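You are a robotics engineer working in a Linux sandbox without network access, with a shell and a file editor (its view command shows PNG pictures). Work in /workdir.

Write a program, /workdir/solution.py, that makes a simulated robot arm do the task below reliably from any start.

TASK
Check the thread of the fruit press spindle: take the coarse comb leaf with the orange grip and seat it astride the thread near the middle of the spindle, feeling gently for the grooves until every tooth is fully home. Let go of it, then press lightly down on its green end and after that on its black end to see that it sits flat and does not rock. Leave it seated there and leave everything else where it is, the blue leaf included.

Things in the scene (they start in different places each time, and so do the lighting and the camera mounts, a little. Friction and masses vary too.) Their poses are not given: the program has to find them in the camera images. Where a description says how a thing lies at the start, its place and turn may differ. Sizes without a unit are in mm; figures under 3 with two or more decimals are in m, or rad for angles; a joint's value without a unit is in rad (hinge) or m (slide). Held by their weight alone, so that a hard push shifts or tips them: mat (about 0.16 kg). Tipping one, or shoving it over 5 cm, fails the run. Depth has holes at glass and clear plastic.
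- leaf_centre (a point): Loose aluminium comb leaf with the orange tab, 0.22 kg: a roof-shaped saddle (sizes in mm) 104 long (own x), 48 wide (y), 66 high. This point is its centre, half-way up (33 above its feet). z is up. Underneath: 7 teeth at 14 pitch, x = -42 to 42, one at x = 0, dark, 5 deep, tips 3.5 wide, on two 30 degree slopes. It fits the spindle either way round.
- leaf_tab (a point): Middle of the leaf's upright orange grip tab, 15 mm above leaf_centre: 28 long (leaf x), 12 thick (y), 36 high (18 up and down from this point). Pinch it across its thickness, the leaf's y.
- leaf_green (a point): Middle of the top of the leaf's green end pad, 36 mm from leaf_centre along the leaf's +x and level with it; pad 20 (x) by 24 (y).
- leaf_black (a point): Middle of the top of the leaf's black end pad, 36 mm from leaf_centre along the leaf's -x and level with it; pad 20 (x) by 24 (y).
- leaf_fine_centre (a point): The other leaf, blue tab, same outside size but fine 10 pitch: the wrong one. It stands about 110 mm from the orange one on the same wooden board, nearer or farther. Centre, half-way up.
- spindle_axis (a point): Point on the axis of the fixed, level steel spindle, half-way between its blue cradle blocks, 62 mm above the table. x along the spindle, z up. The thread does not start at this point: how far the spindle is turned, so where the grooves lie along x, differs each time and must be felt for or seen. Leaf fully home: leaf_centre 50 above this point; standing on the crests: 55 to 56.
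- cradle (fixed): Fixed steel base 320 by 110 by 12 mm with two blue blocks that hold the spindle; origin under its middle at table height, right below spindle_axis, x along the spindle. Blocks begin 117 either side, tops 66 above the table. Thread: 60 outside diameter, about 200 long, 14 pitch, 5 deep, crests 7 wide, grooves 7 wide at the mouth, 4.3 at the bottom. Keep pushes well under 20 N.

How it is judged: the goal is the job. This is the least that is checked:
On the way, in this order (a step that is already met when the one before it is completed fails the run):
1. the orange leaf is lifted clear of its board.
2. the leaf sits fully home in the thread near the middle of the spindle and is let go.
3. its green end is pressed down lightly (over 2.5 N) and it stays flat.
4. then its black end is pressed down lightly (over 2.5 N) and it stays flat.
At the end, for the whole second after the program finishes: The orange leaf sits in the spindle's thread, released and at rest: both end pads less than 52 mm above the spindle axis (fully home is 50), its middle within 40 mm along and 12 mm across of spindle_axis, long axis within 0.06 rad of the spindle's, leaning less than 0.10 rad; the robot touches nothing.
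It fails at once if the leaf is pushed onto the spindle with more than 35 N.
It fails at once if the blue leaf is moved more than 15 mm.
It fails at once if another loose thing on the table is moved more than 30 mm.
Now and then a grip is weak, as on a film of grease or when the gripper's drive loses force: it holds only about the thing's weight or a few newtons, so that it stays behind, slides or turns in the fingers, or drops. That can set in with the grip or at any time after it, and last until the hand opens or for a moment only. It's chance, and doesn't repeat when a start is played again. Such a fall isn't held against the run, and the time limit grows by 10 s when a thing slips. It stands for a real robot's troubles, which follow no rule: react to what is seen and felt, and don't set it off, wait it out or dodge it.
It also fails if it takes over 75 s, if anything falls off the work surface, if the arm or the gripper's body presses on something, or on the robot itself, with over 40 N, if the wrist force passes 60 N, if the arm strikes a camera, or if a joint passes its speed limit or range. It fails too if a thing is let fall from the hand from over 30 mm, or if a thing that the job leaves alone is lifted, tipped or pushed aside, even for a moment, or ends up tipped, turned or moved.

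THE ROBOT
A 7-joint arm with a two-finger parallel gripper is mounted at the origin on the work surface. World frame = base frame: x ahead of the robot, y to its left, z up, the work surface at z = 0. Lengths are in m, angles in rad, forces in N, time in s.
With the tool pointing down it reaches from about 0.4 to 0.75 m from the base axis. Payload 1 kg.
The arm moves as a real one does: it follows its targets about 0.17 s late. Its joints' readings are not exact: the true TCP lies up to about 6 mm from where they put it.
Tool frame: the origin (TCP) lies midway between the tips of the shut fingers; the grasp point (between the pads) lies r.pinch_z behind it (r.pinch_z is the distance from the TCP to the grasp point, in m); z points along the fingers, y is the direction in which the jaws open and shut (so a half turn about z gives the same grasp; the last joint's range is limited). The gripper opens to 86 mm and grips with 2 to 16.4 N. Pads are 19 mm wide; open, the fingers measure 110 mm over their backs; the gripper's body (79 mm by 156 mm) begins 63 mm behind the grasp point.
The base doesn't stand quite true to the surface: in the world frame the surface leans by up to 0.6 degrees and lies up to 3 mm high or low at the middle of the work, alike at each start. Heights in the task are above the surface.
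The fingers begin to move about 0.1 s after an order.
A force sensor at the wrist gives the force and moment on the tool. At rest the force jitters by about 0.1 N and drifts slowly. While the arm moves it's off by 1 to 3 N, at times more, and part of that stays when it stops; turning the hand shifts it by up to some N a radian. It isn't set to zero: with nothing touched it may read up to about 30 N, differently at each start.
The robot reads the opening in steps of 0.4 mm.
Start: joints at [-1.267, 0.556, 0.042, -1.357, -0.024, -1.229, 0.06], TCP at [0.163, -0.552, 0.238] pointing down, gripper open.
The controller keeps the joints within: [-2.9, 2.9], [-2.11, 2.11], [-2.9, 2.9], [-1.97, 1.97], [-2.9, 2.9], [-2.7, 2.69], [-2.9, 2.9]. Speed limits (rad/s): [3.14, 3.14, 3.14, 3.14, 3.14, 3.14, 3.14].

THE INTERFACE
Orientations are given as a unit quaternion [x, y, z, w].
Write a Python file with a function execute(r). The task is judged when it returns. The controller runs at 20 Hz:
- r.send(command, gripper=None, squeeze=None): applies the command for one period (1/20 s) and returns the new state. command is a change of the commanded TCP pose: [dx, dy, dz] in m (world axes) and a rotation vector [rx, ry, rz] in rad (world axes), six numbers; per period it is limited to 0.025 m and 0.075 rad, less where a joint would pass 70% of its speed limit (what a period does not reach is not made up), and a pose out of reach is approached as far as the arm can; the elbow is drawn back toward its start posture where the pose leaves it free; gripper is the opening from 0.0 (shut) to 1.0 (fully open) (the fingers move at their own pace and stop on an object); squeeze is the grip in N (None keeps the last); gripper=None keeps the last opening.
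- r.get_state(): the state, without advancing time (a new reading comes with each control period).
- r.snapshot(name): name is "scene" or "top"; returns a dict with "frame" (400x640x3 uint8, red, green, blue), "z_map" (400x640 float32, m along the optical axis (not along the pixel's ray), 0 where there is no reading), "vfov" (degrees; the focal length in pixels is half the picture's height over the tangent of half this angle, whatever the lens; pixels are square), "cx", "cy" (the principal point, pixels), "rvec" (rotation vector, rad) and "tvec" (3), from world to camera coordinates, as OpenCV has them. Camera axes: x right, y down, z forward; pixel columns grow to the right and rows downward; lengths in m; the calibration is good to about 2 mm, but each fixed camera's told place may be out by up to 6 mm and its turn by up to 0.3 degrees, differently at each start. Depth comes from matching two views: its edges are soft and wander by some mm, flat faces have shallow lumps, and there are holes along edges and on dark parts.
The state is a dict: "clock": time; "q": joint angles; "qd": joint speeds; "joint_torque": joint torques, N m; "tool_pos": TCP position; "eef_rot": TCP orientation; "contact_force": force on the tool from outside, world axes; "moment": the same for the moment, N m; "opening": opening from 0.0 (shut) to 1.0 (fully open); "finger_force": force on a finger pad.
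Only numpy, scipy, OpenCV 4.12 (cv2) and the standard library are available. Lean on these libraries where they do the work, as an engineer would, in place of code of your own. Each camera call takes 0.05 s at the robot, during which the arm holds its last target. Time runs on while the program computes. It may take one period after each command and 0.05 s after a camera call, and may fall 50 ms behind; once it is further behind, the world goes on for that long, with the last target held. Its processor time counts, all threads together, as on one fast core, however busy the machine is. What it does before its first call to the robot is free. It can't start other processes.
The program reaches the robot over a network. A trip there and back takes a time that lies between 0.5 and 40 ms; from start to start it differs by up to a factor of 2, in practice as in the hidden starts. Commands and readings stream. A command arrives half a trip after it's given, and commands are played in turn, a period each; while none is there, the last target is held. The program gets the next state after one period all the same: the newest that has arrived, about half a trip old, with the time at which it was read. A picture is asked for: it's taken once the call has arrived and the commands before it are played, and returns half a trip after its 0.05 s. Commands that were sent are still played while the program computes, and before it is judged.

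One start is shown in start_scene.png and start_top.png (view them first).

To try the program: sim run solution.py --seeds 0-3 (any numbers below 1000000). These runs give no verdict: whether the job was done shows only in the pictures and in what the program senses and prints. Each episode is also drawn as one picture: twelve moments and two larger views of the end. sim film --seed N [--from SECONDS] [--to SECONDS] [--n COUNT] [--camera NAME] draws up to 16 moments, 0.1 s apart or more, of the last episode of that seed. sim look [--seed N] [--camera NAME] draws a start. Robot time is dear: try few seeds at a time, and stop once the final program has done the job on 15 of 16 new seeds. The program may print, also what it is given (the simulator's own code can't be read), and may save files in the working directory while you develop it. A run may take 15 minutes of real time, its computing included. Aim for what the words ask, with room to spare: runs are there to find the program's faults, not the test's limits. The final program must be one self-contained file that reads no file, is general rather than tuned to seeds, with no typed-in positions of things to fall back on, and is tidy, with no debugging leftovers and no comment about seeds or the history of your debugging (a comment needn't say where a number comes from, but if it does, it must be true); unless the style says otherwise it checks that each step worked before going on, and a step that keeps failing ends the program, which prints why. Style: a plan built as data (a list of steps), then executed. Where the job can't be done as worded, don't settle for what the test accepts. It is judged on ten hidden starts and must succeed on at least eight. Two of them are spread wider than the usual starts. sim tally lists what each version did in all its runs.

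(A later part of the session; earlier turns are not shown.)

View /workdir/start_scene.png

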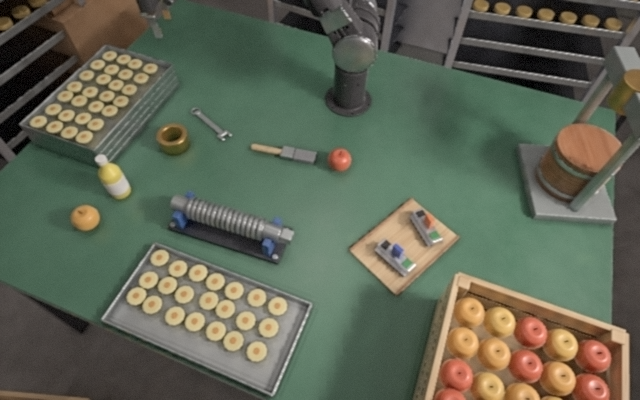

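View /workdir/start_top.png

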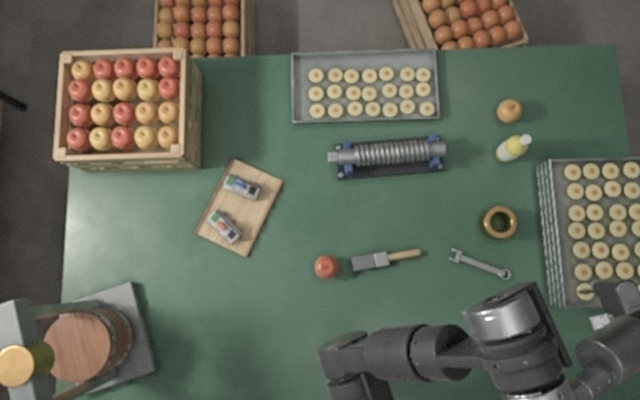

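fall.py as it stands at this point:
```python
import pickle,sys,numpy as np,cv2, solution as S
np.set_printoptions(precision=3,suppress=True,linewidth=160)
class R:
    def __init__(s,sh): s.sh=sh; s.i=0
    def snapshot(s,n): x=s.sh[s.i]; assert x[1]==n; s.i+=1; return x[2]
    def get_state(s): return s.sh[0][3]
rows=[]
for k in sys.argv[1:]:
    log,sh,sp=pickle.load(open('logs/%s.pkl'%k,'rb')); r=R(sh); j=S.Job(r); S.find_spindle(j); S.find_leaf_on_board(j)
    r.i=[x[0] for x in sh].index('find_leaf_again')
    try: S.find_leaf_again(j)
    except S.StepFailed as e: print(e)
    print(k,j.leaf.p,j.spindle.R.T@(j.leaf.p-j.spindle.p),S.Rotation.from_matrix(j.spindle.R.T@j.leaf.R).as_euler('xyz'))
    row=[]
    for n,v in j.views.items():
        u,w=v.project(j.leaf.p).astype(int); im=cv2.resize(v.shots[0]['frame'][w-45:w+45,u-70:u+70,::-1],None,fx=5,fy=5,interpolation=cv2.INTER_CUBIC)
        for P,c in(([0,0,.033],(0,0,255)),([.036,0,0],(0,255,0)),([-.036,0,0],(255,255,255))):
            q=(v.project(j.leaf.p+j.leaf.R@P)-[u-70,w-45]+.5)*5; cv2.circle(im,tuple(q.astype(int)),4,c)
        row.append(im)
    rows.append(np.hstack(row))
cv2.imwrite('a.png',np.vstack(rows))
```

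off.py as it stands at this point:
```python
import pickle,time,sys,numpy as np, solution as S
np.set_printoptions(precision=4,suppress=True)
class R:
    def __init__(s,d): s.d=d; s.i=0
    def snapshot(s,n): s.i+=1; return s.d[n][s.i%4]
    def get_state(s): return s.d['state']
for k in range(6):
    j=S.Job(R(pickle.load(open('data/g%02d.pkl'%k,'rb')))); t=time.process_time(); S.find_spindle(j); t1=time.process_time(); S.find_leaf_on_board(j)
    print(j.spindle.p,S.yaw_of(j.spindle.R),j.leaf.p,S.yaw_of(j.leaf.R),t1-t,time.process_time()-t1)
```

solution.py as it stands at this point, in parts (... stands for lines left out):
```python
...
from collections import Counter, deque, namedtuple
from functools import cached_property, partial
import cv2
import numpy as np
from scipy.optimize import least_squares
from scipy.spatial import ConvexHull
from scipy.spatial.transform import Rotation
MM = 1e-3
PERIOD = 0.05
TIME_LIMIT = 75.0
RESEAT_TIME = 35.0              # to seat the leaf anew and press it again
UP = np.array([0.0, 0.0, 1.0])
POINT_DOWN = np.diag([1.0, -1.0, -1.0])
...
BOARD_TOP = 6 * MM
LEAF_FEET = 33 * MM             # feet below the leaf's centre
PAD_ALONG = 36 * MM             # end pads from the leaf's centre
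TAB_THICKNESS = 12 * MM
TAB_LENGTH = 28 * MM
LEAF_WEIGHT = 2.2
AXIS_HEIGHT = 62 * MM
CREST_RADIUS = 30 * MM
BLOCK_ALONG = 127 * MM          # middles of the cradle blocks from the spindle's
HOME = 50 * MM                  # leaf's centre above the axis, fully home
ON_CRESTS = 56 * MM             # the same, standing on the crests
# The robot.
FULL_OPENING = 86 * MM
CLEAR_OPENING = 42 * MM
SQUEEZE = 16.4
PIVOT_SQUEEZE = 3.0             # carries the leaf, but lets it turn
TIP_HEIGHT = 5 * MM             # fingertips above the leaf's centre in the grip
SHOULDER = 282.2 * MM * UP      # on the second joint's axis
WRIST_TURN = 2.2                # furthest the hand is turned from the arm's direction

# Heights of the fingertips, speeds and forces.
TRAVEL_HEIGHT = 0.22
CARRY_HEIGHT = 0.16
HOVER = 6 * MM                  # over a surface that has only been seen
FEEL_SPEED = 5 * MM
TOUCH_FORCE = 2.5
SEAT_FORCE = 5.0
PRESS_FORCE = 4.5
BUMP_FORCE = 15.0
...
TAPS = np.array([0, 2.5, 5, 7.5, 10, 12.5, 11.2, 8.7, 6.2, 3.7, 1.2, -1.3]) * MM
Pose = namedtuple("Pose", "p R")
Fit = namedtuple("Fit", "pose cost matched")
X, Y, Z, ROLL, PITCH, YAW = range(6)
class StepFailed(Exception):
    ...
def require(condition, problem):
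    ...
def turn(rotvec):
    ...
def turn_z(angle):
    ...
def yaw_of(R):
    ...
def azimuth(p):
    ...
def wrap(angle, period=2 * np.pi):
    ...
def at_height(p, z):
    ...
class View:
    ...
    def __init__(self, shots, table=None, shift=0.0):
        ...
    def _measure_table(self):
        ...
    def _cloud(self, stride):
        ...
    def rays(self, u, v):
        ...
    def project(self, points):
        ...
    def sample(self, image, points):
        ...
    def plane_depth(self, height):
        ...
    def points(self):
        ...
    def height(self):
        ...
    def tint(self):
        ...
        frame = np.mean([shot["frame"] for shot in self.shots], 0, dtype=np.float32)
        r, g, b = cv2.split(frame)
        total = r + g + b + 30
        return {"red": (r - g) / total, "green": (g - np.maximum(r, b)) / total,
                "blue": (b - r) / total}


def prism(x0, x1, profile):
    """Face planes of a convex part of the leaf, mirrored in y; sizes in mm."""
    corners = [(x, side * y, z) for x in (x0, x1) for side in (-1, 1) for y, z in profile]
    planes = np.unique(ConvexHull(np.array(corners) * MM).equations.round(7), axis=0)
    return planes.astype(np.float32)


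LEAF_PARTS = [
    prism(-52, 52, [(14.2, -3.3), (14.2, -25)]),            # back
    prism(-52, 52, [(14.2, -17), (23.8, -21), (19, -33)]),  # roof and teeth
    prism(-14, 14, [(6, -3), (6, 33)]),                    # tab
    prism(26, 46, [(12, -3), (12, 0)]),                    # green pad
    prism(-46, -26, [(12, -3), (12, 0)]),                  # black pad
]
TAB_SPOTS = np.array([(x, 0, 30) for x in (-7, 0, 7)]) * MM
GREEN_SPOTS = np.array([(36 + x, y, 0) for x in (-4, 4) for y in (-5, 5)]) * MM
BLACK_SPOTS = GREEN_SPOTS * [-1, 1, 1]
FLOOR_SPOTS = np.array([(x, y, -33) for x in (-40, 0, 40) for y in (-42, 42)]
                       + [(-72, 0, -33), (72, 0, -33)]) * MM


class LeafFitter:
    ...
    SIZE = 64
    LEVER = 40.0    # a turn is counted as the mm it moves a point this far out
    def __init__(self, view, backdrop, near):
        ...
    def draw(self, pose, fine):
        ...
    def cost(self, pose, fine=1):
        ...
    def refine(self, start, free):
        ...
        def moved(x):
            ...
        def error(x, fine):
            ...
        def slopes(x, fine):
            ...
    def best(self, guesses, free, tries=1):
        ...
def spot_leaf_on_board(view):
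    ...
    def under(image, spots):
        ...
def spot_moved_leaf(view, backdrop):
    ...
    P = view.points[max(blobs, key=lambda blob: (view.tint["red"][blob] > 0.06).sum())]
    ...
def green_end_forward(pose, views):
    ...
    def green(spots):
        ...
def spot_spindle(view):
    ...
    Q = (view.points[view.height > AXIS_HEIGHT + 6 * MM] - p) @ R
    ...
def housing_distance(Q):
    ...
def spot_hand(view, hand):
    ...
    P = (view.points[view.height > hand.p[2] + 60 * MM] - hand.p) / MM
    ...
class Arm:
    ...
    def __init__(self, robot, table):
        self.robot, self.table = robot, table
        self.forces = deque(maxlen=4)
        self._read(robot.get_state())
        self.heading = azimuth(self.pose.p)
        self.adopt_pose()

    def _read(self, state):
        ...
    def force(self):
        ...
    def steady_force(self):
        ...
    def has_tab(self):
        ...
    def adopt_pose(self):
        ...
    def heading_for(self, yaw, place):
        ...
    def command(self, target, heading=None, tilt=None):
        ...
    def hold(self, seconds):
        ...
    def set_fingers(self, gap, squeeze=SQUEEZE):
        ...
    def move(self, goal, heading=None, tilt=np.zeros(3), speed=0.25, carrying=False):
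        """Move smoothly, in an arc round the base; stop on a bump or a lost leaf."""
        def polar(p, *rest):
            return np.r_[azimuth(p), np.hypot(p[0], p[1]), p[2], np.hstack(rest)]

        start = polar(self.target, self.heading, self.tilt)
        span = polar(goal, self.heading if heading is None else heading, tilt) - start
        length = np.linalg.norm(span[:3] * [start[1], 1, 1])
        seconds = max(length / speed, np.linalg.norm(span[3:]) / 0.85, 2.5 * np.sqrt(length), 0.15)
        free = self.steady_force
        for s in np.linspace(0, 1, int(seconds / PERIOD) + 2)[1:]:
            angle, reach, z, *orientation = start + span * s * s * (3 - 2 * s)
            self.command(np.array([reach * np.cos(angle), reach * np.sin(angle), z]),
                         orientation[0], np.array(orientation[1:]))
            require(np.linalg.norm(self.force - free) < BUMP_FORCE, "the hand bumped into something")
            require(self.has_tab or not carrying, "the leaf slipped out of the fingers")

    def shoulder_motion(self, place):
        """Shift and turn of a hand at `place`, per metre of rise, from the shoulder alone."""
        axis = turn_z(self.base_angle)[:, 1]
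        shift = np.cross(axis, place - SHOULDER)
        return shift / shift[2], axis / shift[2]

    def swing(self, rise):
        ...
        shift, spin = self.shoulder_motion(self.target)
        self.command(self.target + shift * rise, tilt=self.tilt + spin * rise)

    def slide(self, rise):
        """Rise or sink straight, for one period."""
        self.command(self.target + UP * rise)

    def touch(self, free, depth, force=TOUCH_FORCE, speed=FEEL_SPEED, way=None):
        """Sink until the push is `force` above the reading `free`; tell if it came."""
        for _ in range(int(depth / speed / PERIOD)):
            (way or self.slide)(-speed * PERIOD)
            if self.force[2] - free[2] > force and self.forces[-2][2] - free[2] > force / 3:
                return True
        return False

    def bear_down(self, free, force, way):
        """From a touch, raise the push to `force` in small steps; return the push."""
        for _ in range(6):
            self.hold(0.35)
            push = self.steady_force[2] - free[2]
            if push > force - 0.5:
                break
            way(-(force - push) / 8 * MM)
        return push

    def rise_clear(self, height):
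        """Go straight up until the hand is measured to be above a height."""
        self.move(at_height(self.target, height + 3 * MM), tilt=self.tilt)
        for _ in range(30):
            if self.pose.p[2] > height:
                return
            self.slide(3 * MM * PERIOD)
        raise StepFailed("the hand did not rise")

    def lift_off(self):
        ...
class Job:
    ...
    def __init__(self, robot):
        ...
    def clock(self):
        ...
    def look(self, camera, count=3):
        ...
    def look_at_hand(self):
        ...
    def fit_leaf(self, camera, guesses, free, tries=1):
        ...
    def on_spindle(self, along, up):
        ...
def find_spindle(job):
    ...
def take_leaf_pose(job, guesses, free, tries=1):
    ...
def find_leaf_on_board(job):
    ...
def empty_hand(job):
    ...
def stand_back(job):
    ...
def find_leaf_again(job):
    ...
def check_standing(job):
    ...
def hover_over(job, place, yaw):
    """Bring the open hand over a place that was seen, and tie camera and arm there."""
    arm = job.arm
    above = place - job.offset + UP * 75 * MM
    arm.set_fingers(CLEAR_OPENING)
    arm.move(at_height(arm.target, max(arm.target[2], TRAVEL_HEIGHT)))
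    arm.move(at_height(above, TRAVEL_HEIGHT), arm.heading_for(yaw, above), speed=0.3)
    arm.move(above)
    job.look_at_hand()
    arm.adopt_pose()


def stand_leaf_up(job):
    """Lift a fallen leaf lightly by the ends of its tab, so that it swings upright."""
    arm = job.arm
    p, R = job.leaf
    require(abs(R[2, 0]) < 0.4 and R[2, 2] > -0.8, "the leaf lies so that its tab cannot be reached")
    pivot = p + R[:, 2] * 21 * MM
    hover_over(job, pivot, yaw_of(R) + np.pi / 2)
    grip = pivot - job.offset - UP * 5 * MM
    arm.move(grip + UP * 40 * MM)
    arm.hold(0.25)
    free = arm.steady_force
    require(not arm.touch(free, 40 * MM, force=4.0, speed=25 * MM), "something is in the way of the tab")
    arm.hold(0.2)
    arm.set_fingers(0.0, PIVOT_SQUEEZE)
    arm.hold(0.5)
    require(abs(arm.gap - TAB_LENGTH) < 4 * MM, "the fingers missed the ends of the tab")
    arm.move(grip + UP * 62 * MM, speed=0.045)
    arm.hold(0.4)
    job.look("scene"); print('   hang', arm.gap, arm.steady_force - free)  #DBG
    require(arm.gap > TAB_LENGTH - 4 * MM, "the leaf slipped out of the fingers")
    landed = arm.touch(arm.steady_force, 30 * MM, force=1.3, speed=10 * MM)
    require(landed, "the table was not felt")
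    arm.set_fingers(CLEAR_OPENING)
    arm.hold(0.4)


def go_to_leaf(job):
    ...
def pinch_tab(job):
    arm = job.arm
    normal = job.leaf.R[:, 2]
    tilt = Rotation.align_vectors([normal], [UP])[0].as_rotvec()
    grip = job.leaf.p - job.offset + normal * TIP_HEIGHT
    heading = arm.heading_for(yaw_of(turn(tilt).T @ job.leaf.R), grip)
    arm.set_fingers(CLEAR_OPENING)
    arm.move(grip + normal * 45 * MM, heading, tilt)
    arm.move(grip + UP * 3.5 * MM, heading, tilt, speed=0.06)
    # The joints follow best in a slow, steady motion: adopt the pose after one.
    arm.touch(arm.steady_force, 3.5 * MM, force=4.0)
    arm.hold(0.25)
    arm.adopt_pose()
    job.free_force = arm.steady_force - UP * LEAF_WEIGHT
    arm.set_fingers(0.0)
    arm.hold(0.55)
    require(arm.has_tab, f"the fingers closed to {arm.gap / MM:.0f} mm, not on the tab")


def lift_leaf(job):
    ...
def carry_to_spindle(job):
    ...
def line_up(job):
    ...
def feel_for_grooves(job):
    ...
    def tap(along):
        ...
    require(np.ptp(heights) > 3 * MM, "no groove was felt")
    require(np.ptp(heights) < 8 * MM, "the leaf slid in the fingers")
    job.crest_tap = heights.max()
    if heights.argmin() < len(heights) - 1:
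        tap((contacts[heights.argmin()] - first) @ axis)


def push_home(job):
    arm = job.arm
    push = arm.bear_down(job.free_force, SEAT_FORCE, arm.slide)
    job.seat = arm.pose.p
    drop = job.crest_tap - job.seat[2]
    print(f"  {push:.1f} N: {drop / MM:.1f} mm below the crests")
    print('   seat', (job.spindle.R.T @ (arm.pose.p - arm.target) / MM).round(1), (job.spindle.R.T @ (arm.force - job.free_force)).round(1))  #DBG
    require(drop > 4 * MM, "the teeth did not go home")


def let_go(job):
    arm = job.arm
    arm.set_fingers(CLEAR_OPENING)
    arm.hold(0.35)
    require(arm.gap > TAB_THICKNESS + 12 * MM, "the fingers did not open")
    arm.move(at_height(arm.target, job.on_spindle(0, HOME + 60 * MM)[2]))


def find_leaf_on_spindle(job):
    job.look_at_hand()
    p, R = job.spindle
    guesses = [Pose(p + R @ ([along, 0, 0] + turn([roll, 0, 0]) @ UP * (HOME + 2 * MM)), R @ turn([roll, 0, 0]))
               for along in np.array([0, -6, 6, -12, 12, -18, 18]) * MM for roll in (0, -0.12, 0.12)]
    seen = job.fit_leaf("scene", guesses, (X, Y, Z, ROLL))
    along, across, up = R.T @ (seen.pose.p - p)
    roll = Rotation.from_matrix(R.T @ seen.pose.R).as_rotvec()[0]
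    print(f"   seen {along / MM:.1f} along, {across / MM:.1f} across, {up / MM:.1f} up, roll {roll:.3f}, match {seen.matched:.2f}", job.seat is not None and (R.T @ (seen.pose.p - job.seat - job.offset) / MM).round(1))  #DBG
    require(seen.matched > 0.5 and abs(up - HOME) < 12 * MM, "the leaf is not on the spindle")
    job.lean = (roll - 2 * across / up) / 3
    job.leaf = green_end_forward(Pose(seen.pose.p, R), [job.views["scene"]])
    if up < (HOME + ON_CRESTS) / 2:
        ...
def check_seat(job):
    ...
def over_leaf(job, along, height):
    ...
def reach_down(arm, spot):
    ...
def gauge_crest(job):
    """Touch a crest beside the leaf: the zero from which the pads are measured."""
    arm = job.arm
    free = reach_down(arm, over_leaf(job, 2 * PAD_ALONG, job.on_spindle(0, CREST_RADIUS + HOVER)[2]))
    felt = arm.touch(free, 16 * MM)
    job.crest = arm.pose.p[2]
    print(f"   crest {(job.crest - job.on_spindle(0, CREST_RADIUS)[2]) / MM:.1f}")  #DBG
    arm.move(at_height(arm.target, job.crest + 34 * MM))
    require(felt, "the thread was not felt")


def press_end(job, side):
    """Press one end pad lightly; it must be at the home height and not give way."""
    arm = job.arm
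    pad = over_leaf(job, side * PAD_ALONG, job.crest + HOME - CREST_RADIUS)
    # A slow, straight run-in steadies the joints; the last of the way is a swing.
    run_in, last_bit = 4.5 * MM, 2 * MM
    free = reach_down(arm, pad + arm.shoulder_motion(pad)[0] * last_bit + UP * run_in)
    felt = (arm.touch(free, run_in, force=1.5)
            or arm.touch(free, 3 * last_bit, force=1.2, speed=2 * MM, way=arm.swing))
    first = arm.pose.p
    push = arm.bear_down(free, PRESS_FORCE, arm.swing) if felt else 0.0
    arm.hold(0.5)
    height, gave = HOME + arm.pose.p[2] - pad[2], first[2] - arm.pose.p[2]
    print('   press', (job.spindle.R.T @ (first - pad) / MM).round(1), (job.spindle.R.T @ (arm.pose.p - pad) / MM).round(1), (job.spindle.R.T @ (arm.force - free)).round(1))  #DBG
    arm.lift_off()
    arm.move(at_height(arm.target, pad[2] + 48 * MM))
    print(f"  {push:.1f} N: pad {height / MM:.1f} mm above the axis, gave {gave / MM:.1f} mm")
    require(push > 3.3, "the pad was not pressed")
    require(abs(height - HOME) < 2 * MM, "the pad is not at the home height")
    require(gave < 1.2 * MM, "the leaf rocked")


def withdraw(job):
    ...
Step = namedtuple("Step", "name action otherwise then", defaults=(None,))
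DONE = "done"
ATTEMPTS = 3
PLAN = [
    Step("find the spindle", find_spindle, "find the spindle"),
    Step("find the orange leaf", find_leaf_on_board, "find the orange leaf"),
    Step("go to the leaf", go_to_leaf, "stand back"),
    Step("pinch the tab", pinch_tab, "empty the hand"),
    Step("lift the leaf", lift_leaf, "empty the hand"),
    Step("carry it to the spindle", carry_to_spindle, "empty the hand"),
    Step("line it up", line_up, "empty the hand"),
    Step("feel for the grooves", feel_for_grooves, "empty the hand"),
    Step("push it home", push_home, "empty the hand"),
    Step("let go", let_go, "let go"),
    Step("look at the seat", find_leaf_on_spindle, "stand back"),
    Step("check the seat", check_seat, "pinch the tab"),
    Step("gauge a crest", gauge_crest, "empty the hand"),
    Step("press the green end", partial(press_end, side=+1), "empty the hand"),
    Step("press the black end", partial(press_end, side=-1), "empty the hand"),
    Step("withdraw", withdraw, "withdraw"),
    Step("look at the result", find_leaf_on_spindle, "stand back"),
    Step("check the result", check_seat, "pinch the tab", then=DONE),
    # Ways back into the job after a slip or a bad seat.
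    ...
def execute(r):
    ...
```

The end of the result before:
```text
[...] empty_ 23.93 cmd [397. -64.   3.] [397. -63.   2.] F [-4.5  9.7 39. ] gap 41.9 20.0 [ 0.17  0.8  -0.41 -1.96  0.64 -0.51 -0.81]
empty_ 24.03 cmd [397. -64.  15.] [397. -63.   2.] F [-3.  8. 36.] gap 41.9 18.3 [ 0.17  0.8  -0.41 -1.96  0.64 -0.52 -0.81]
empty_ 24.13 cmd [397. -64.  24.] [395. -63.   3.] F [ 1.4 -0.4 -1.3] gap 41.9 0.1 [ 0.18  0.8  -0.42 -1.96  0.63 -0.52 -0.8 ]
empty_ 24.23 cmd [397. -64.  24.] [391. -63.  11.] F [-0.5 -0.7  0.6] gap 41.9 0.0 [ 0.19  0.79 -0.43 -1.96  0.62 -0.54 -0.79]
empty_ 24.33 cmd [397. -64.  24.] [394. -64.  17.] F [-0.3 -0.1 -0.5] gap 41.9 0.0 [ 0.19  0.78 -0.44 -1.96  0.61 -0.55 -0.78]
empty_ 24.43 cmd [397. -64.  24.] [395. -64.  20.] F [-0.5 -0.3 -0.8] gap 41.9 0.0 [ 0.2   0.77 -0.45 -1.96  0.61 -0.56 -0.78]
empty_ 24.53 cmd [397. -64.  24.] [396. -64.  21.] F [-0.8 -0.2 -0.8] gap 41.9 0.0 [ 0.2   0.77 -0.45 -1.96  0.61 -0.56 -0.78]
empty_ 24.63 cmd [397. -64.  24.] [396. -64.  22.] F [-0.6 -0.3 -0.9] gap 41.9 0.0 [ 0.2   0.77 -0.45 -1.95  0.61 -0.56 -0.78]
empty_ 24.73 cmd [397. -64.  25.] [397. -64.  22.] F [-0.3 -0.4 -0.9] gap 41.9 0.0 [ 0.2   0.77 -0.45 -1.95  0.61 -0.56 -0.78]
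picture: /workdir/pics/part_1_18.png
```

```bash
cd /workdir; python3 - <<'E'
s=open('solution.py').read()
def rep(a,b):
    global s
    assert s.count(a)==1,(s.count(a),a); s=s.replace(a,b)
def between(a,b,new):
    global s
    i=s.index(a); j=s.index(b,i) if b else len(s); s=s[:i]+new+s[j:]
between("def prism(","TAB_SPOTS =",'''def prism(x0, x1, outline):
    """Face planes of a convex part with the given (y, z) outline; sizes in mm."""
    corners = np.array([(x, y, z) for x in (x0, x1) for y, z in outline]) * MM
    return np.unique(ConvexHull(corners).equations.round(7), axis=0).astype(np.float32)


def block(x0, x1, width, z0, z1):
    return prism(x0, x1, [(y, z) for y in (-width / 2, width / 2) for z in (z0, z1)])


ROOF_SLOPE = np.array([(0, -17), (14.2, -17), (23.8, -21), (19, -32), (0, -20)])
LEAF_PARTS = [
    prism(-52, 52, ROOF_SLOPE),
    prism(-52, 52, ROOF_SLOPE * [-1, 1]),
    block(-52, 52, 28.4, -18, -3.3),    # back
    block(-14, 14, 12, -3, 33),         # tab
    block(26, 46, 24, -3, 0),           # green pad
    block(-46, -26, 24, -3, 0),         # black pad
]
''')
rep('''    grip = pivot - job.offset - UP * 5 * MM
    arm.move(grip + UP * 40 * MM)
    arm.hold(0.25)
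    free = arm.steady_force
    require(not arm.touch(free, 40 * MM, force=4.0, speed=25 * MM), "something is in the way of the tab")
    arm.hold(0.2)
''','''    grip = at_height(pivot, max(pivot[2] - 5 * MM, 4.5 * MM)) - job.offset
    arm.move(grip + UP * 40 * MM)
    arm.hold(0.25)
    free = arm.steady_force
    require(not arm.touch(free, 36 * MM, force=4.0, speed=20 * MM), "something is in the way of the tab")
    if arm.touch(free, 4 * MM):
        arm.lift_off()
    arm.hold(0.2)
''')
between("        free = self.steady_force\n        for s in np.linspace","    def shoulder_motion",'''        before, path = self.steady_force, []
        for s in np.linspace(0, 1, int(seconds / PERIOD) + 2)[1:]:
            angle, reach, z, *angles = start + span * s * s * (3 - 2 * s)
            path.append((turn_z(angle) @ [reach, 0, z], angles[0], np.array(angles[1:])))
            self.command(*path[-1])
            if min(np.linalg.norm(self.force - free) for free in (before, self.first_force)) > BUMP_FORCE:
                for pose in path[:-12:-1]:
                    self.command(*pose)
                raise StepFailed("the hand bumped into something")
            require(self.has_tab or not carrying, "the leaf slipped out of the fingers")

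''')
rep("        self.heading = azimuth(self.pose.p)\n","        self.first_force = self.force\n        self.heading = azimuth(self.pose.p)\n")
rep("stop on a bump or a lost leaf","back off from a bump, stop if the leaf is lost")
open('solution.py','w').write(s)
E
python3 fall.py 017e c00b 1c4f | grep -v found; OMP_NUM_THREADS=1 python3 off.py
F='s  (find the [so]|go to|lift|carry|let go|check|withdraw|look at|press|gauge)|  tap |  press |crest '
cat solution.py wrap.txt h_late.txt > dev.py; sim run dev.py --seeds 17-18 | grep -v -E "$F"
```

```text
017e [ 0.553 -0.254  0.015] [-0.051 -0.116 -0.047] [-1.901  0.024 -0.439]
c00b [ 0.426 -0.118  0.014] [-0.026  0.136 -0.048] [-1.871  0.023  0.451]
1c4f [ 0.422 -0.055  0.013] [ 0.019  0.121 -0.049] [-1.876  0.012  0.413]
[ 0.4629 -0.0528  0.062 ] -1.9068928833830074 [0.4445 0.4064 0.0394] -1.8744066627068292 0.10319064299999997 0.262318289
[ 0.4776 -0.2057  0.062 ] -1.8502205282590503 [0.4244 0.3264 0.0377] 1.378669627578644 0.08639139600000001 0.4475108969999999
[ 0.4625 -0.1534  0.062 ] 1.6281844349428718 [0.4886 0.1995 0.0381] -2.616645238627683 0.09005100399999999 0.36514841600000003
[0.4376 0.0078 0.062 ] 1.8800905814936213 [0.5003 0.3202 0.0387] 2.0971412949724684 0.08712452999999987 0.23878265799999987
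[ 0.4985 -0.1444  0.062 ] 1.2659175246087322 [0.4438 0.3749 0.0391] 1.4185992670735639 0.08528203499999965 0.40720067900000023
[0.4284 0.0189 0.062 ] -1.712297435830641 [0.4706 0.446  0.0395] -0.6821285074127527 0.08722889999999994 0.5285711160000002
seed 17: stopped at 75.00 s: out of time (75.0 s, 2.04 s of it while the program computed)
  peaks (forces smoothed over 0.04 s; joint_speed as a share of its limit): {'wrist_N': 5.56, 'joint_speed': 0.55}
  printed:
      6.2 s  pinch the tab
       drop at 0.07
      failed: the leaf slipped out of the fingers
     11.8 s  empty the hand
     12.7 s  look on the spindle
       seen -32.1 along, 1.9 across, 28.3 up, roll -0.364, match 0.01 False
      failed: the leaf is not on the spindle
     13.4 s  stand back
     15.8 s  find the leaf again
       found [ 0.406 -0.088  0.015] [-1.87  0.03  2.68]
      failed: the leaf has fallen over
     16.7 s  stand it up
       hang 0.02815258358662614 [-0.25971408  0.43401819 -2.84112309]
     27.9 s  stand back
     30.6 s  find the leaf again
       found [ 0.391 -0.111  0.033] [-0.03 -0.01  2.68]
     34.7 s  pinch the tab
     40.1 s  line it up
      held: [ 5.8 -2.7 -2.7] mm from the tips, pitch -0.02, match 0.54
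     41.6 s  feel for the grooves
      taps: [ 0.  -0.3 -6.1] mm
     46.8 s  push it home
      5.2 N: 6.7 mm below the crests
       seat [ 0.1 -1.8  0.8] [ 1.1 -2.5  6. ]
       seen -36.7 along, 8.5 across, 26.3 up, roll -0.632, match 0.01 [-40.5  10.  -29.4]
      failed: the leaf is not on the spindle
     49.0 s  stand back
     51.4 s  find the leaf again
       found [ 0.428 -0.105  0.012] [-1.9  -0.    1.95]
      failed: the leaf has fallen over
     52.2 s  stand it up
       hang 0.02815258358662614 [ 0.13158509  0.21531693 -2.49101979]
     63.5 s  stand back
     66.2 s  find the leaf again
       found [ 0.404 -0.114  0.033] [ 0.04  0.   -1.2 ]
     71.8 s  pinch the tab
    log c00b
seed 18: ran (42.99 s, 0.38 s of it while the program computed)
  peaks (forces smoothed over 0.04 s; joint_speed as a share of its limit): {'wrist_N': 6.48, 'joint_speed': 0.28}
  printed:
      6.2 s  pinch the tab
       drop at 0.02
     11.9 s  line it up
      failed: the leaf slipped out of the fingers
     12.7 s  empty the hand
     13.7 s  look on the spindle
       seen -8.5 along, 3.6 across, 51.3 up, roll -0.030, match 0.80 False
     14.4 s  pinch the tab
     17.6 s  line it up
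      held: [ 1.2 -0.8 -5.5] mm from the tips, pitch 0.01, match 0.65
     19.1 s  feel for the grooves
      taps: [ 0.  -5.4] mm
     23.5 s  push it home
      7.3 N: 5.5 mm below the crests
       seat [ 0.8 -1.2  1.5] [1.4 0.4 7.5]
       seen -9.0 along, 0.7 across, 50.5 up, roll 0.019, match 0.86 [-0.2  1.7 -5.9]
      -9 mm from the middle, 50 mm up, leaning -0.003 rad
      4.7 N: pad 50.2 mm above the axis, gave 0.1 mm
      4.9 N: pad 49.9 mm above the axis, gave 0.1 mm
       seen -9.6 along, 0.1 across, 49.5 up, roll 0.004, match 0.87 [-1.1  0.7 -7. ]
      -10 mm from the middle, 50 mm up, leaning 0.000 rad
    Done: the leaf is home, and lay flat under both presses.
    log 1c4f
seed 17 drawn, picture: /workdir/pics/film_36_17.png
seed 18 drawn, picture: /workdir/pics/film_36_18.png
2 run
```

```bash
cd /workdir; cat > rel.py <<'E'
import pickle,numpy as np,sys
np.set_printoptions(precision=1,suppress=True,linewidth=220)
for k in sys.argv[1:]:
    log,sh,sp=pickle.load(open('/workdir/logs/%s.pkl'%k,'rb')); tags=[l[0] for l in log]; i=tags.index('let_go'); R=sp[1]
    if R[0,1]<0: R=R@np.diag([-1,-1,1])
    f0=log[tags.index('feel_for_grooves')][2]['contact_force']; p0=log[i-1][2]['tool_pos']; print(k)
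    for t,c,s in log[i-14:i+22]: print(t[:6],round(s['clock'],2),((s['tool_pos']-p0)@R*1e3),'F',((s['contact_force']-f0)@R),'gap',round(s['opening']*86,1),'ff',round(s['finger_force'],1),s['q'].round(1))
E
python3 rel.py c00b 1c4f; sim film --seed 17 --from 46.9 --to 48.4 --n 16
```

```text
c00b
feel_f 46.53 [-0.  -1.4  1.5] F [-0.   0.8  0.6] gap 11.9 ff 16.4 [-0.1  0.7 -0.1 -1.5  0.  -1.   1.5]
feel_f 46.58 [-0.  -1.3  1.3] F [-0.2  1.   1.1] gap 11.9 ff 16.4 [-0.1  0.7 -0.1 -1.5  0.  -1.   1.5]
feel_f 46.63 [-0.  -1.1  1.2] F [0.  1.  1.2] gap 11.9 ff 16.4 [-0.1  0.7 -0.1 -1.5  0.  -1.   1.5]
feel_f 46.68 [-0. -1.  1.] F [-0.1  1.2  1.4] gap 11.9 ff 16.4 [-0.1  0.7 -0.1 -1.5  0.  -0.9  1.5]
feel_f 46.73 [-0.  -0.8  0.9] F [-0.2  1.2  1.6] gap 11.9 ff 16.4 [-0.1  0.7 -0.  -1.5  0.  -0.9  1.5]
feel_f 46.78 [-0.  -0.7  0.8] F [-0.2  1.3  2.3] gap 11.9 ff 16.4 [-0.1  0.7 -0.  -1.5  0.  -0.9  1.5]
feel_f 46.83 [-0.1 -0.6  0.6] F [-0.3  1.6  2.5] gap 11.9 ff 16.4 [-0.1  0.7 -0.  -1.5  0.  -0.9  1.5]
push_h 46.88 [-0.  -0.4  0.5] F [-0.6  1.7  2.9] gap 11.9 ff 16.4 [-0.1  0.7 -0.  -1.5  0.  -0.9  1.5]
push_h 46.93 [-0.  -0.3  0.4] F [-0.3  1.8  3.4] gap 11.9 ff 16.4 [-0.1  0.7 -0.  -1.5  0.  -0.9  1.5]
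push_h 46.98 [-0.  -0.2  0.3] F [-0.3  2.1  3.6] gap 11.9 ff 16.4 [-0.1  0.7 -0.  -1.5  0.  -0.9  1.5]
push_h 47.03 [-0.  -0.2  0.2] F [-0.6  2.1  4.2] gap 11.9 ff 16.4 [-0.1  0.7 -0.  -1.5  0.  -0.9  1.5]
push_h 47.08 [-0.  -0.1  0.1] F [-0.6  2.4  4.8] gap 11.9 ff 16.4 [-0.1  0.7 -0.  -1.5  0.  -0.9  1.5]
push_h 47.13 [-0.  -0.   0.1] F [-0.7  2.4  5.2] gap 11.9 ff 16.4 [-0.1  0.7 -0.  -1.5  0.  -0.9  1.5]
push_h 47.18 [0. 0. 0.] F [-0.8  2.8  5.8] gap 11.9 ff 16.4 [-0.1  0.7 -0.  -1.5  0.  -0.9  1.5]
let_go 47.23 [ 0.   0.1 -0. ] F [-0.6  2.9  6.1] gap 11.9 ff 16.4 [-0.1  0.7 -0.  -1.5  0.  -0.9  1.5]
let_go 47.28 [ 0.   0.1 -0.1] F [-0.6  3.   6.5] gap 11.9 ff 16.4 [-0.1  0.7 -0.  -1.5  0.  -0.9  1.5]
let_go 47.33 [ 0.3 -1.3 -0.5] F [0.4 1.8 3.4] gap 13.4 ff 0.2 [-0.1  0.7 -0.  -1.5  0.  -0.9  1.5]
let_go 47.38 [ 0.8 -5.1 -2.7] F [ 0.4 -1.2  1.8] gap 19.5 ff 0.0 [-0.1  0.7 -0.  -1.5  0.  -0.9  1.5]
let_go 47.43 [ 1.4 -5.4 -3.3] F [0.1 0.1 2.1] gap 27.4 ff 0.0 [-0.1  0.7 -0.  -1.5  0.  -0.9  1.5]
let_go 47.48 [ 1.7 -4.6 -2.3] F [0.7 0.1 3. ] gap 35.7 ff 0.3 [-0.1  0.7 -0.  -1.5  0.  -0.9  1.5]
let_go 47.53 [ 1.2 -4.6 -2.5] F [0.9 0.4 2.5] gap 39.7 ff 0.1 [-0.1  0.7 -0.  -1.5  0.  -0.9  1.5]
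let_go 47.58 [ 0.6 -5.1 -3.4] F [ 0.4 -0.2  1.8] gap 41.1 ff 0.1 [-0.1  0.7 -0.  -1.5  0.  -0.9  1.5]
let_go 47.63 [ 0.6 -4.9 -3.1] F [0.5 0.1 2. ] gap 41.9 ff 0.2 [-0.1  0.7 -0.  -1.5  0.  -0.9  1.5]
let_go 47.68 [ 0.6 -4.3 -2.7] F [0.6 0.8 2.3] gap 41.9 ff 0.2 [-0.1  0.7 -0.  -1.5  0.  -0.9  1.5]
let_go 47.73 [ 0.4 -4.6 -3.1] F [ 0.8 -0.1  2.4] gap 41.9 ff 0.2 [-0.1  0.7 -0.  -1.5  0.  -0.9  1.5]
let_go 47.78 [ 0.3 -4.7 -3. ] F [0.8 0.7 1.5] gap 41.9 ff 0.1 [-0.1  0.7 -0.  -1.5  0.  -0.9  1.5]
let_go 47.83 [ 0.1 -5.5 -1.1] F [ 0.7 -0.2  2.2] gap 41.9 ff 0.1 [-0.1  0.7 -0.  -1.5  0.  -1.   1.5]
let_go 47.88 [-0.1 -5.8  2.9] F [ 0.8 -0.5  1.4] gap 41.9 ff 0.2 [-0.1  0.7 -0.  -1.5  0.  -1.   1.5]
let_go 47.93 [-0.1 -4.7  8.6] F [ 0.2 -0.3  2. ] gap 41.9 ff 0.2 [-0.1  0.7 -0.  -1.5  0.  -1.   1.5]
let_go 47.98 [ 0.1 -3.6 15.3] F [0.4 0.2 1.7] gap 41.9 ff 0.2 [-0.1  0.7 -0.  -1.5  0.  -1.   1.5]
let_go 48.03 [ 0.2 -2.8 22.3] F [ 0.5 -0.1  1.6] gap 41.9 ff 0.2 [-0.1  0.7 -0.  -1.5  0.  -1.   1.5]
let_go 48.08 [ 0.2 -1.9 29.2] F [-0.1  1.1  3.1] gap 41.9 ff 0.0 [-0.1  0.6 -0.  -1.5  0.  -1.   1.5]
let_go 48.13 [ 0.2 -1.3 35.9] F [0.8 0.8 2.9] gap 41.9 ff 0.0 [-0.1  0.6 -0.  -1.5  0.  -1.   1.5]
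let_go 48.18 [ 0.2 -1.1 41.7] F [-0.   0.6  3.5] gap 41.9 ff 0.0 [-0.1  0.6 -0.  -1.5  0.  -1.   1.5]
find_l 48.23 [ 0.2 -1.  46.5] F [0.2 0.7 2.5] gap 41.9 ff 0.0 [-0.1  0.6 -0.  -1.5  0.  -1.   1.5]
find_l 48.28 [ 0.2 -1.  49.9] F [0.6 0.  2.6] gap 41.9 ff 0.0 [-0.1  0.6 -0.  -1.5  0.  -1.1  1.5]
1c4f
feel_f 23.16 [ 0.2 -1.1  0.9] F [-0.2 -0.4  0.6] gap 11.9 ff 16.3 [-0.2  0.6 -0.  -1.6  0.  -0.9  1.7]
feel_f 23.21 [ 0.2 -0.9  0.8] F [ 0.  -0.1  0.4] gap 11.9 ff 16.3 [-0.2  0.6 -0.  -1.6  0.  -0.9  1.7]
feel_f 23.26 [ 0.2 -0.8  0.6] F [-0.  -0.1  0.6] gap 11.9 ff 16.3 [-0.2  0.6 -0.  -1.6  0.  -0.9  1.7]
feel_f 23.31 [ 0.2 -0.6  0.5] F [-0.4  0.1  1.1] gap 11.9 ff 16.3 [-0.2  0.6 -0.  -1.6  0.  -0.9  1.7]
feel_f 23.36 [ 0.1 -0.4  0.4] F [-0.4 -0.1  1.4] gap 11.9 ff 16.3 [-0.2  0.6 -0.  -1.6  0.  -0.9  1.7]
feel_f 23.41 [ 0.1 -0.3  0.3] F [-0.6 -0.1  2.1] gap 11.9 ff 16.3 [-0.2  0.6 -0.  -1.6  0.  -0.9  1.7]
feel_f 23.46 [ 0.1 -0.1  0.2] F [-0.6  0.   2.8] gap 11.9 ff 16.3 [-0.2  0.6 -0.  -1.6  0.  -0.9  1.7]
push_h 23.51 [-0.  -0.   0.1] F [-0.7 -0.2  4.1] gap 11.9 ff 16.3 [-0.2  0.6 -0.  -1.6  0.  -0.9  1.7]
push_h 23.56 [ 0. -0.  0.] F [-0.9 -0.1  5.1] gap 11.9 ff 16.3 [-0.2  0.6 -0.  -1.6  0.  -0.9  1.7]
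push_h 23.61 [0. 0. 0.] F [-1.  -0.3  6.2] gap 11.9 ff 16.3 [-0.2  0.6 -0.  -1.6  0.  -0.9  1.7]
push_h 23.66 [-0. -0.  0.] F [-1.1 -0.5  7. ] gap 11.9 ff 16.3 [-0.2  0.6 -0.  -1.6  0.  -0.9  1.7]
push_h 23.71 [-0.  0.  0.] F [-1.1 -0.5  7.4] gap 11.9 ff 16.3 [-0.2  0.6 -0.  -1.6  0.  -0.9  1.7]
push_h 23.76 [0. 0. 0.] F [-1.3 -0.5  7.4] gap 11.9 ff 16.3 [-0.2  0.6 -0.  -1.6  0.  -0.9  1.7]
push_h 23.81 [0. 0. 0.] F [-1.2 -0.6  7.6] gap 11.9 ff 16.3 [-0.2  0.6 -0.  -1.6  0.  -0.9  1.7]
let_go 23.86 [0. 0. 0.] F [-1.1 -0.4  7.7] gap 11.9 ff 16.3 [-0.2  0.6 -0.  -1.6  0.  -0.9  1.7]
let_go 23.91 [ 0.  0. -0.] F [-1.3 -0.6  7.6] gap 11.9 ff 16.3 [-0.2  0.6 -0.  -1.6  0.  -0.9  1.7]
let_go 23.96 [ 0.3 -0.2 -0.3] F [0.4 0.8 1.9] gap 13.4 ff 0.0 [-0.2  0.6 -0.  -1.6  0.  -0.9  1.7]
let_go 24.01 [ 0.9 -1.9 -1.8] F [ 0.2 -0.5  1.6] gap 19.5 ff 0.0 [-0.2  0.6 -0.  -1.6  0.  -0.9  1.7]
let_go 24.06 [ 1.4 -2.5 -2.4] F [ 0.8 -0.3  2.1] gap 27.4 ff 0.0 [-0.2  0.6 -0.  -1.6  0.  -0.9  1.7]
let_go 24.11 [ 0.9 -2.1 -2.2] F [ 0.4 -0.1  2.6] gap 35.7 ff 0.0 [-0.2  0.6 -0.  -1.6  0.  -0.9  1.7]
let_go 24.16 [ 0.5 -2.2 -2.2] F [-0.   0.   2.6] gap 39.7 ff 0.0 [-0.2  0.6 -0.  -1.6  0.  -0.9  1.7]
let_go 24.21 [ 0.8 -2.4 -2.4] F [ 0.2 -0.1  2.3] gap 41.1 ff 0.0 [-0.2  0.6 -0.  -1.6  0.  -0.9  1.7]
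let_go 24.26 [ 1.3 -2.3 -2.3] F [ 0.5 -0.2  2. ] gap 41.9 ff 0.0 [-0.2  0.6 -0.  -1.6  0.  -0.9  1.7]
let_go 24.31 [ 1.1 -2.2 -2.2] F [ 0.5 -0.5  2.4] gap 41.9 ff 0.0 [-0.2  0.6 -0.  -1.6  0.  -0.9  1.7]
let_go 24.36 [ 0.6 -2.3 -2.3] F [ 0.2 -0.3  2.3] gap 41.9 ff 0.0 [-0.2  0.6 -0.  -1.6  0.  -0.9  1.7]
let_go 24.41 [ 0.8 -2.7 -2.3] F [0.  0.3 2.2] gap 41.9 ff 0.0 [-0.2  0.6 -0.  -1.6  0.  -0.9  1.7]
let_go 24.46 [ 1.4 -4.6 -2.1] F [0.6 0.1 2.2] gap 41.9 ff 0.0 [-0.2  0.6 -0.  -1.6  0.  -0.9  1.7]
let_go 24.51 [ 1.5 -7.1 -0.6] F [ 1.5 -1.3  1. ] gap 41.9 ff 0.0 [-0.2  0.6 -0.  -1.6  0.  -0.9  1.7]
let_go 24.56 [ 0.7 -6.7  4.3] F [ 0.2 -1.1  1. ] gap 41.9 ff 0.0 [-0.2  0.6 -0.  -1.6  0.  -0.9  1.7]
let_go 24.61 [-0.2 -4.6 11.7] F [ 0.3 -0.9  2.1] gap 41.9 ff 0.0 [-0.2  0.6 -0.  -1.6  0.  -0.9  1.7]
let_go 24.66 [-0.3 -3.  19.4] F [-0.2  0.1  2.5] gap 41.9 ff 0.0 [-0.2  0.6 -0.  -1.6  0.  -0.9  1.7]
let_go 24.71 [ 0.  -2.3 26.9] F [ 0.4 -0.2  2.5] gap 41.9 ff 0.0 [-0.2  0.6 -0.  -1.6  0.  -1.   1.7]
let_go 24.76 [ 0.4 -1.8 33.8] F [0.2 0.3 3.3] gap 41.9 ff 0.0 [-0.2  0.6 -0.  -1.6  0.  -1.   1.7]
let_go 24.81 [ 0.5 -1.4 39.9] F [-0.6 -0.4  3.6] gap 41.9 ff 0.0 [-0.2  0.6 -0.  -1.6  0.  -1.   1.7]
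find_l 24.86 [ 0.5 -1.  45. ] F [-0.7  0.3  2.4] gap 41.9 ff 0.0 [-0.2  0.6 -0.  -1.6  0.  -1.   1.7]
find_l 24.91 [ 0.5 -0.8 48.6] F [-0.4 -0.   2.4] gap 41.9 ff 0.0 [-0.2  0.6 -0.  -1.6  0.  -1.   1.7]
picture: /workdir/pics/part_2_17.png
```

```bash
cd /workdir; python3 - <<'E'
s=open('solution.py').read()
def rep(a,b):
    global s
    assert s.count(a)==1,(s.count(a),a); s=s.replace(a,b)
def between(a,b,new):
    global s
    i=s.index(a); j=s.index(b,i) if b else len(s); s=s[:i]+new+s[j:]
rep("WRIST_TURN = 2.2 ","HAND_LENGTH = 309 * MM          # from the wrist's centre to the fingertips\nWRIST_TURN = 2.2 ")
rep("    def touch(self, free",'''    def give_way(self, sideways, rise):
        """Shift the fingertips sideways by the wrist alone, for one period.

        That leaves the shoulder still, and with it the downward push.
        """
        self.command(self.target + sideways + UP * rise,
                     tilt=self.tilt + np.cross(sideways, UP) / HAND_LENGTH)

    def touch(self, free''')
between("    def bear_down(","    def rise_clear",'''    def bear_down(self, free, force):
        """From a touch, raise the push to `force` in small steps; return the push."""
        for _ in range(6):
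            self.hold(0.35)
            push = self.steady_force[2] - free[2]
            if push > force - 0.5:
                break
            self.swing(-(force - push) / 8 * MM)
        return push

''')
rep("arm.bear_down(free, PRESS_FORCE, arm.swing)","arm.bear_down(free, PRESS_FORCE)")
between("def push_home(job)","def let_go",'''def push_home(job):
    """Push lightly, giving way until no side force is left.

    Resting on one slope of its roof, the leaf would roll off when let go.
    """
    arm = job.arm
    arm.hold(0.25)
    calm = 0
    for _ in range(80):
        push = arm.force - job.free_force
        arm.give_way(at_height(push, 0).clip(-3, 3) * 0.1 * MM,
                     -np.clip((SEAT_FORCE - push[2]) * 0.03, 0, 0.1) * MM)
        push = arm.steady_force - job.free_force
        side = np.hypot(push[0], push[1])
        calm = calm + 1 if push[2] > SEAT_FORCE - 0.5 and side < 0.16 * push[2] else 0
        if calm == 5:
            break
    job.seat = arm.pose.p
    drop = job.crest_tap - job.seat[2]
    print(f"  {push[2]:.1f} N down, {side:.1f} N sideways: {drop / MM:.1f} mm below the crests")
    print('   seat', _, (job.spindle.R.T @ (arm.pose.p - arm.target) / MM).round(1), (job.spindle.R.T @ push).round(1), arm.tilt.round(3))  #DBG
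    require(calm, "the leaf does not settle astride the spindle")
    require(drop > 4 * MM, "the teeth did not go home")


''')
rep("> 4 * MM:\n        arm.adopt_pose()","> 2.5 * MM:\n        arm.adopt_pose()")
rep("""    job.crest = arm.pose.p[2]
""","""    job.crest = arm.pose.p[2]
    arm.target = at_height(arm.pose.p, arm.target[2])
""")
rep('''Touch a crest beside the leaf: the zero from which the pads are measured."""''','''Touch a crest beside the leaf: the zero from which the pads are measured.

    The slow descent also shows where the hand stands for a given command.
    """''')
open('solution.py','w').write(s)
E
cat > h_off.txt <<'E'
def _off(job):
    a=job.arm; d=[-4.,4.][int(abs(job.spindle.p[0])*1e5)%2] if OFF is None else OFF; y=job.spindle.R[:,1]*np.sign(job.spindle.R[:,1]@a.target)
    print('   aim shifted outward by',d); a.move(a.target+y*d*MM,tilt=a.tilt)
HOOKS['feel for the grooves']=_off
E
F='s  (find the [so]|go to|lift|carry|let go|check|withdraw|look at|press|gauge)|crest '
(cat solution.py wrap.txt h_off.txt; echo "OFF=-4.") > dev.py; sim run dev.py --seeds 20 | grep -v -E "$F"
(cat solution.py wrap.txt h_off.txt; echo "OFF=5.") > dev.py; sim run dev.py --seeds 21 | grep -v -E "$F"
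```

```text
seed 20: ran (41.98 s, 0.36 s of it while the program computed)
  peaks (forces smoothed over 0.04 s; joint_speed as a share of its limit): {'wrist_N': 6.22, 'joint_speed': 0.25}
  printed:
      6.0 s  pinch the tab
     12.7 s  line it up
      held: [-1.1  1.5 -2.8] mm from the tips, pitch 0.04, match 0.60
     14.2 s  feel for the grooves
       aim shifted outward by -4.0
       tap [-0.2 -2.3  2.4] [ 0.1 -1.3  2.8]
       tap [-0.1 -2.2  2. ] [-0.1 -1.2  3.1]
       tap [ 0.1 -1.9  1.8] [ 0.5 -0.9  2.8]
      taps: [ 0.  -0.  -5.2] mm
     20.2 s  push it home
      5.3 N down, 0.6 N sideways: 7.7 mm below the crests
       seat 45 [ 0.3  1.  -0.4] [0.3 0.5 5.3] [ 0.002 -0.021  0.   ]
       seen 0.4 along, 0.1 across, 51.5 up, roll 0.035, match 0.80 [-1.1  1.4 -2.5]
      0 mm from the middle, 52 mm up, leaning 0.010 rad
       press [-0.3 -0.1  0.6] [-0.4 -0.3  0.4] [0.2 0.2 4.5]
      4.6 N: pad 50.4 mm above the axis, gave 0.1 mm
       press [-0.2  0.   0.7] [-0.2 -0.   0.6] [ 1.  -0.2  5.2]
      5.0 N: pad 50.6 mm above the axis, gave 0.1 mm
       seen 0.8 along, 0.3 across, 51.2 up, roll 0.004, match 0.85 [-1.2  2.  -3.9]
      1 mm from the middle, 51 mm up, leaning -0.003 rad
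    Done: the leaf is home, and lay flat under both presses.
    log fabe
seed 20 drawn, picture: /workdir/pics/film_37_20.png
1 run
seed 21: ran (41.53 s, 0.35 s of it while the program computed)
  peaks (forces smoothed over 0.04 s; joint_speed as a share of its limit): {'wrist_N': 5.82, 'joint_speed': 0.24}
  printed:
      6.3 s  pinch the tab
     12.0 s  line it up
      held: [ 3.6 -0.4 -1. ] mm from the tips, pitch -0.08, match 0.51
     13.6 s  feel for the grooves
       aim shifted outward by 5.0
       tap [-0.9 -3.4  0.1] [ 0.  -0.7  3.4]
       tap [-0.4  0.3  2.1] [ 0.1 -0.9  2.9]
       tap [-0.7  0.2  1.6] [-0.1 -0.9  2.6]
      taps: [ 0.   1.6 -3.3] mm
     18.1 s  push it home
      5.4 N down, 0.6 N sideways: 7.5 mm below the crests
       seat 49 [-1.3  0.1  1. ] [ 0.2 -0.6  5.4] [ 0.083 -0.014  0.   ]
       seen -4.1 along, 1.2 across, 48.3 up, roll 0.004, match 0.80 [ 0.1 -0.  -7.7]
      -4 mm from the middle, 48 mm up, leaning -0.016 rad
       press [-0.1 -0.   0.1] [-0.   0.1 -0. ] [-0.4 -0.5  4.7]
      4.8 N: pad 50.0 mm above the axis, gave 0.1 mm
       press [ 0.2 -0.1 -0.2] [ 0.2 -0.1 -0.3] [ 0.1 -0.9  5. ]
      4.9 N: pad 49.7 mm above the axis, gave 0.1 mm
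       seen -3.6 along, 1.2 across, 48.5 up, roll 0.011, match 0.87 [ 0.4 -0.4 -7.7]
      -4 mm from the middle, 49 mm up, leaning -0.013 rad
    Done: the leaf is home, and lay flat under both presses.
    log 99b8
seed 21 drawn, picture: /workdir/pics/film_38_21.png
1 run
```

```bash
cd /workdir; cat > marg.py <<'E'
import pickle,glob,numpy as np, solution as S, builtins
np.set_printoptions(precision=3,suppress=True,linewidth=200)
class R:
    def __init__(s,sh): s.sh=sh; s.i=0
    def snapshot(s,n): x=s.sh[s.i]; s.i+=1; return x[2]
    def get_state(s): return s.sh[0][3]
out=[]; fl=S.Job.fit_leaf
def f(j,*a,**k): r=fl(j,*a,**k); out.append(round(float(r.matched),2)); return r
S.Job.fit_leaf=f
for fn in sorted(glob.glob('logs/????.pkl')):
    log,sh,sp=pickle.load(open(fn,'rb')); r=R(sh); j=S.Job(r); out.clear(); S.find_spindle(j); S.find_leaf_on_board(j); tags=[x[0] for x in sh]; g=[]
    lp=j.leaf.p
    for i in range(0,len(sh)-2,3):
        if tags[i]=='find_leaf_on_spindle':
            r.i=i; j.look_at_hand=lambda: j.look('scene'); S.print=lambda *a:None
            try: S.find_leaf_on_spindle(j)
            except S.StepFailed: continue
            v=j.views['scene']; g.append([v.sample(v.tint['green'],j.leaf.p+sp_@j.leaf.R.T).mean() for sp_ in(S.GREEN_SPOTS,S.BLACK_SPOTS)])
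    v=j.views['scene']
    print(fn[5:9],'leaf',lp[:2],'sp',j.spindle.p[:2],'match',out,'green/black',np.array(g).ravel(),'row',v.project(np.array([[.38,-.36,.385]])).round(),'shift',j.shifts['top'][:2])
E
python3 marg.py
```

```text
017e leaf [0.457 0.289] sp [ 0.445 -0.189] match [0.86, 0.92, 0.02] green/black [] row [[155.  48.]] shift [0.009 0.013]
1c4f leaf [0.386 0.239] sp [ 0.532 -0.109] match [0.88, 0.92, 0.8, 0.86, 0.87] green/black [ 0.04  -0.009  0.051 -0.023  0.084 -0.019] row [[155.  50.]] shift [0.    0.001]
1e46 leaf [0.488 0.239] sp [ 0.497 -0.062] match [0.91, 0.92, 0.79, 0.85] green/black [ 0.06  -0.01   0.075 -0.01 ] row [[153.  51.]] shift [-0.01  -0.002]
1f16 leaf [0.615 0.233] sp [ 0.575 -0.063] match [0.93, 0.94, 0.78, 0.86] green/black [ 0.081 -0.01   0.092 -0.007] row [[147.  48.]] shift [0.006 0.003]
20cc leaf [0.459 0.335] sp [ 0.592 -0.234] match [0.92, 0.9, 0.0, 0.83, 0.87] green/black [ 0.085 -0.049  0.08  -0.045] row [[152.  34.]] shift [0.002 0.008]
21ff leaf [0.394 0.32 ] sp [ 0.456 -0.076] match [0.93, 0.92, 0.82, 0.86] green/black [0.097 0.014 0.092 0.013] row [[159.  57.]] shift [0.004 0.   ]
5909 leaf [0.495 0.333] sp [ 0.493 -0.065] match [0.85, 0.95, 0.82, 0.81, 0.84] green/black [ 0.084  0.     0.073 -0.001  0.084 -0.008] row [[150.  59.]] shift [-0.013 -0.001]
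63a1 leaf [0.351 0.382] sp [ 0.536 -0.226] match [0.93, 0.92, 0.0, 0.79, 0.86] green/black [ 0.088 -0.044  0.088 -0.062] row [[154.  49.]] shift [0.003 0.   ]
7e53 leaf [0.517 0.321] sp [0.517 0.038] match [0.92, 0.93, 0.8, 0.79, 0.85] green/black [ 0.087 -0.022  0.08  -0.025  0.098 -0.024] row [[147.  43.]] shift [0.001 0.003]
8031 leaf [0.424 0.327] sp [ 0.477 -0.205] match [0.97, 0.95, 0.84, 0.87] green/black [ 0.076 -0.019  0.077 -0.035] row [[160.  48.]] shift [-0.007  0.01 ]
8053 leaf [0.488 0.2  ] sp [ 0.463 -0.154] match [0.9, 0.9, 0.8, 0.81] green/black [ 0.101 -0.009  0.111 -0.008] row [[161.  46.]] shift [-0.002  0.004]
8af7 leaf [0.501 0.32 ] sp [0.437 0.007] match [0.92, 0.94, 0.82, 0.83] green/black [ 0.107 -0.001  0.107 -0.001] row [[142.  47.]] shift [ 0.006 -0.014]
8dd8 leaf [0.501 0.361] sp [ 0.435 -0.196] match [0.92, 0.92, 0.8, 0.75, 0.81] green/black [0.109 0.011 0.105 0.011 0.105 0.012] row [[157.  38.]] shift [-0.001 -0.003]
99b8 leaf [0.491 0.337] sp [0.58 0.01] match [0.95, 0.97, 0.8, 0.87] green/black [ 0.053 -0.019  0.085 -0.018] row [[140.  50.]] shift [-0.005 -0.003]
a5cb leaf [0.502 0.178] sp [ 0.427 -0.215] match [0.89, 0.88, 0.01, 0.8, 0.8] green/black [0.09  0.002 0.091 0.004] row [[152.  43.]] shift [-0.011  0.001]
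a73e leaf [0.444 0.375] sp [ 0.498 -0.145] match [0.88, 0.92, 0.82, 0.86] green/black [ 0.085  0.003  0.09  -0.024] row [[144.  56.]] shift [-0.004 -0.001]
c00b leaf [0.399 0.211] sp [ 0.564 -0.106] match [0.94, 0.78, 0.01] green/black [] row [[146.  54.]] shift [ 0.009 -0.005]
c046 leaf [0.471 0.446] sp [0.429 0.019] match [0.92, 0.97, 0.01, 0.84, 0.85] green/black [0.095 0.002 0.1   0.001] row [[163.  41.]] shift [ 0.001 -0.002]
d9a6 leaf [0.478 0.27 ] sp [0.526 0.024] match [0.97, 0.83, 0.82, 0.87] green/black [ 0.081 -0.009  0.092 -0.009] row [[149.  47.]] shift [-0.009  0.007]
f047 leaf [0.481 0.456] sp [0.496 0.009] match [0.92, 0.86, 0.81, 0.84] green/black [ 0.081 -0.011  0.087 -0.01 ] row [[170.  46.]] shift [ 0.002 -0.002]
fabe leaf [0.503 0.248] sp [ 0.452 -0.237] match [0.94, 0.95, 0.8, 0.85] green/black [ 0.09  -0.007  0.093 -0.004] row [[151.  51.]] shift [-0.003 -0.001]
```

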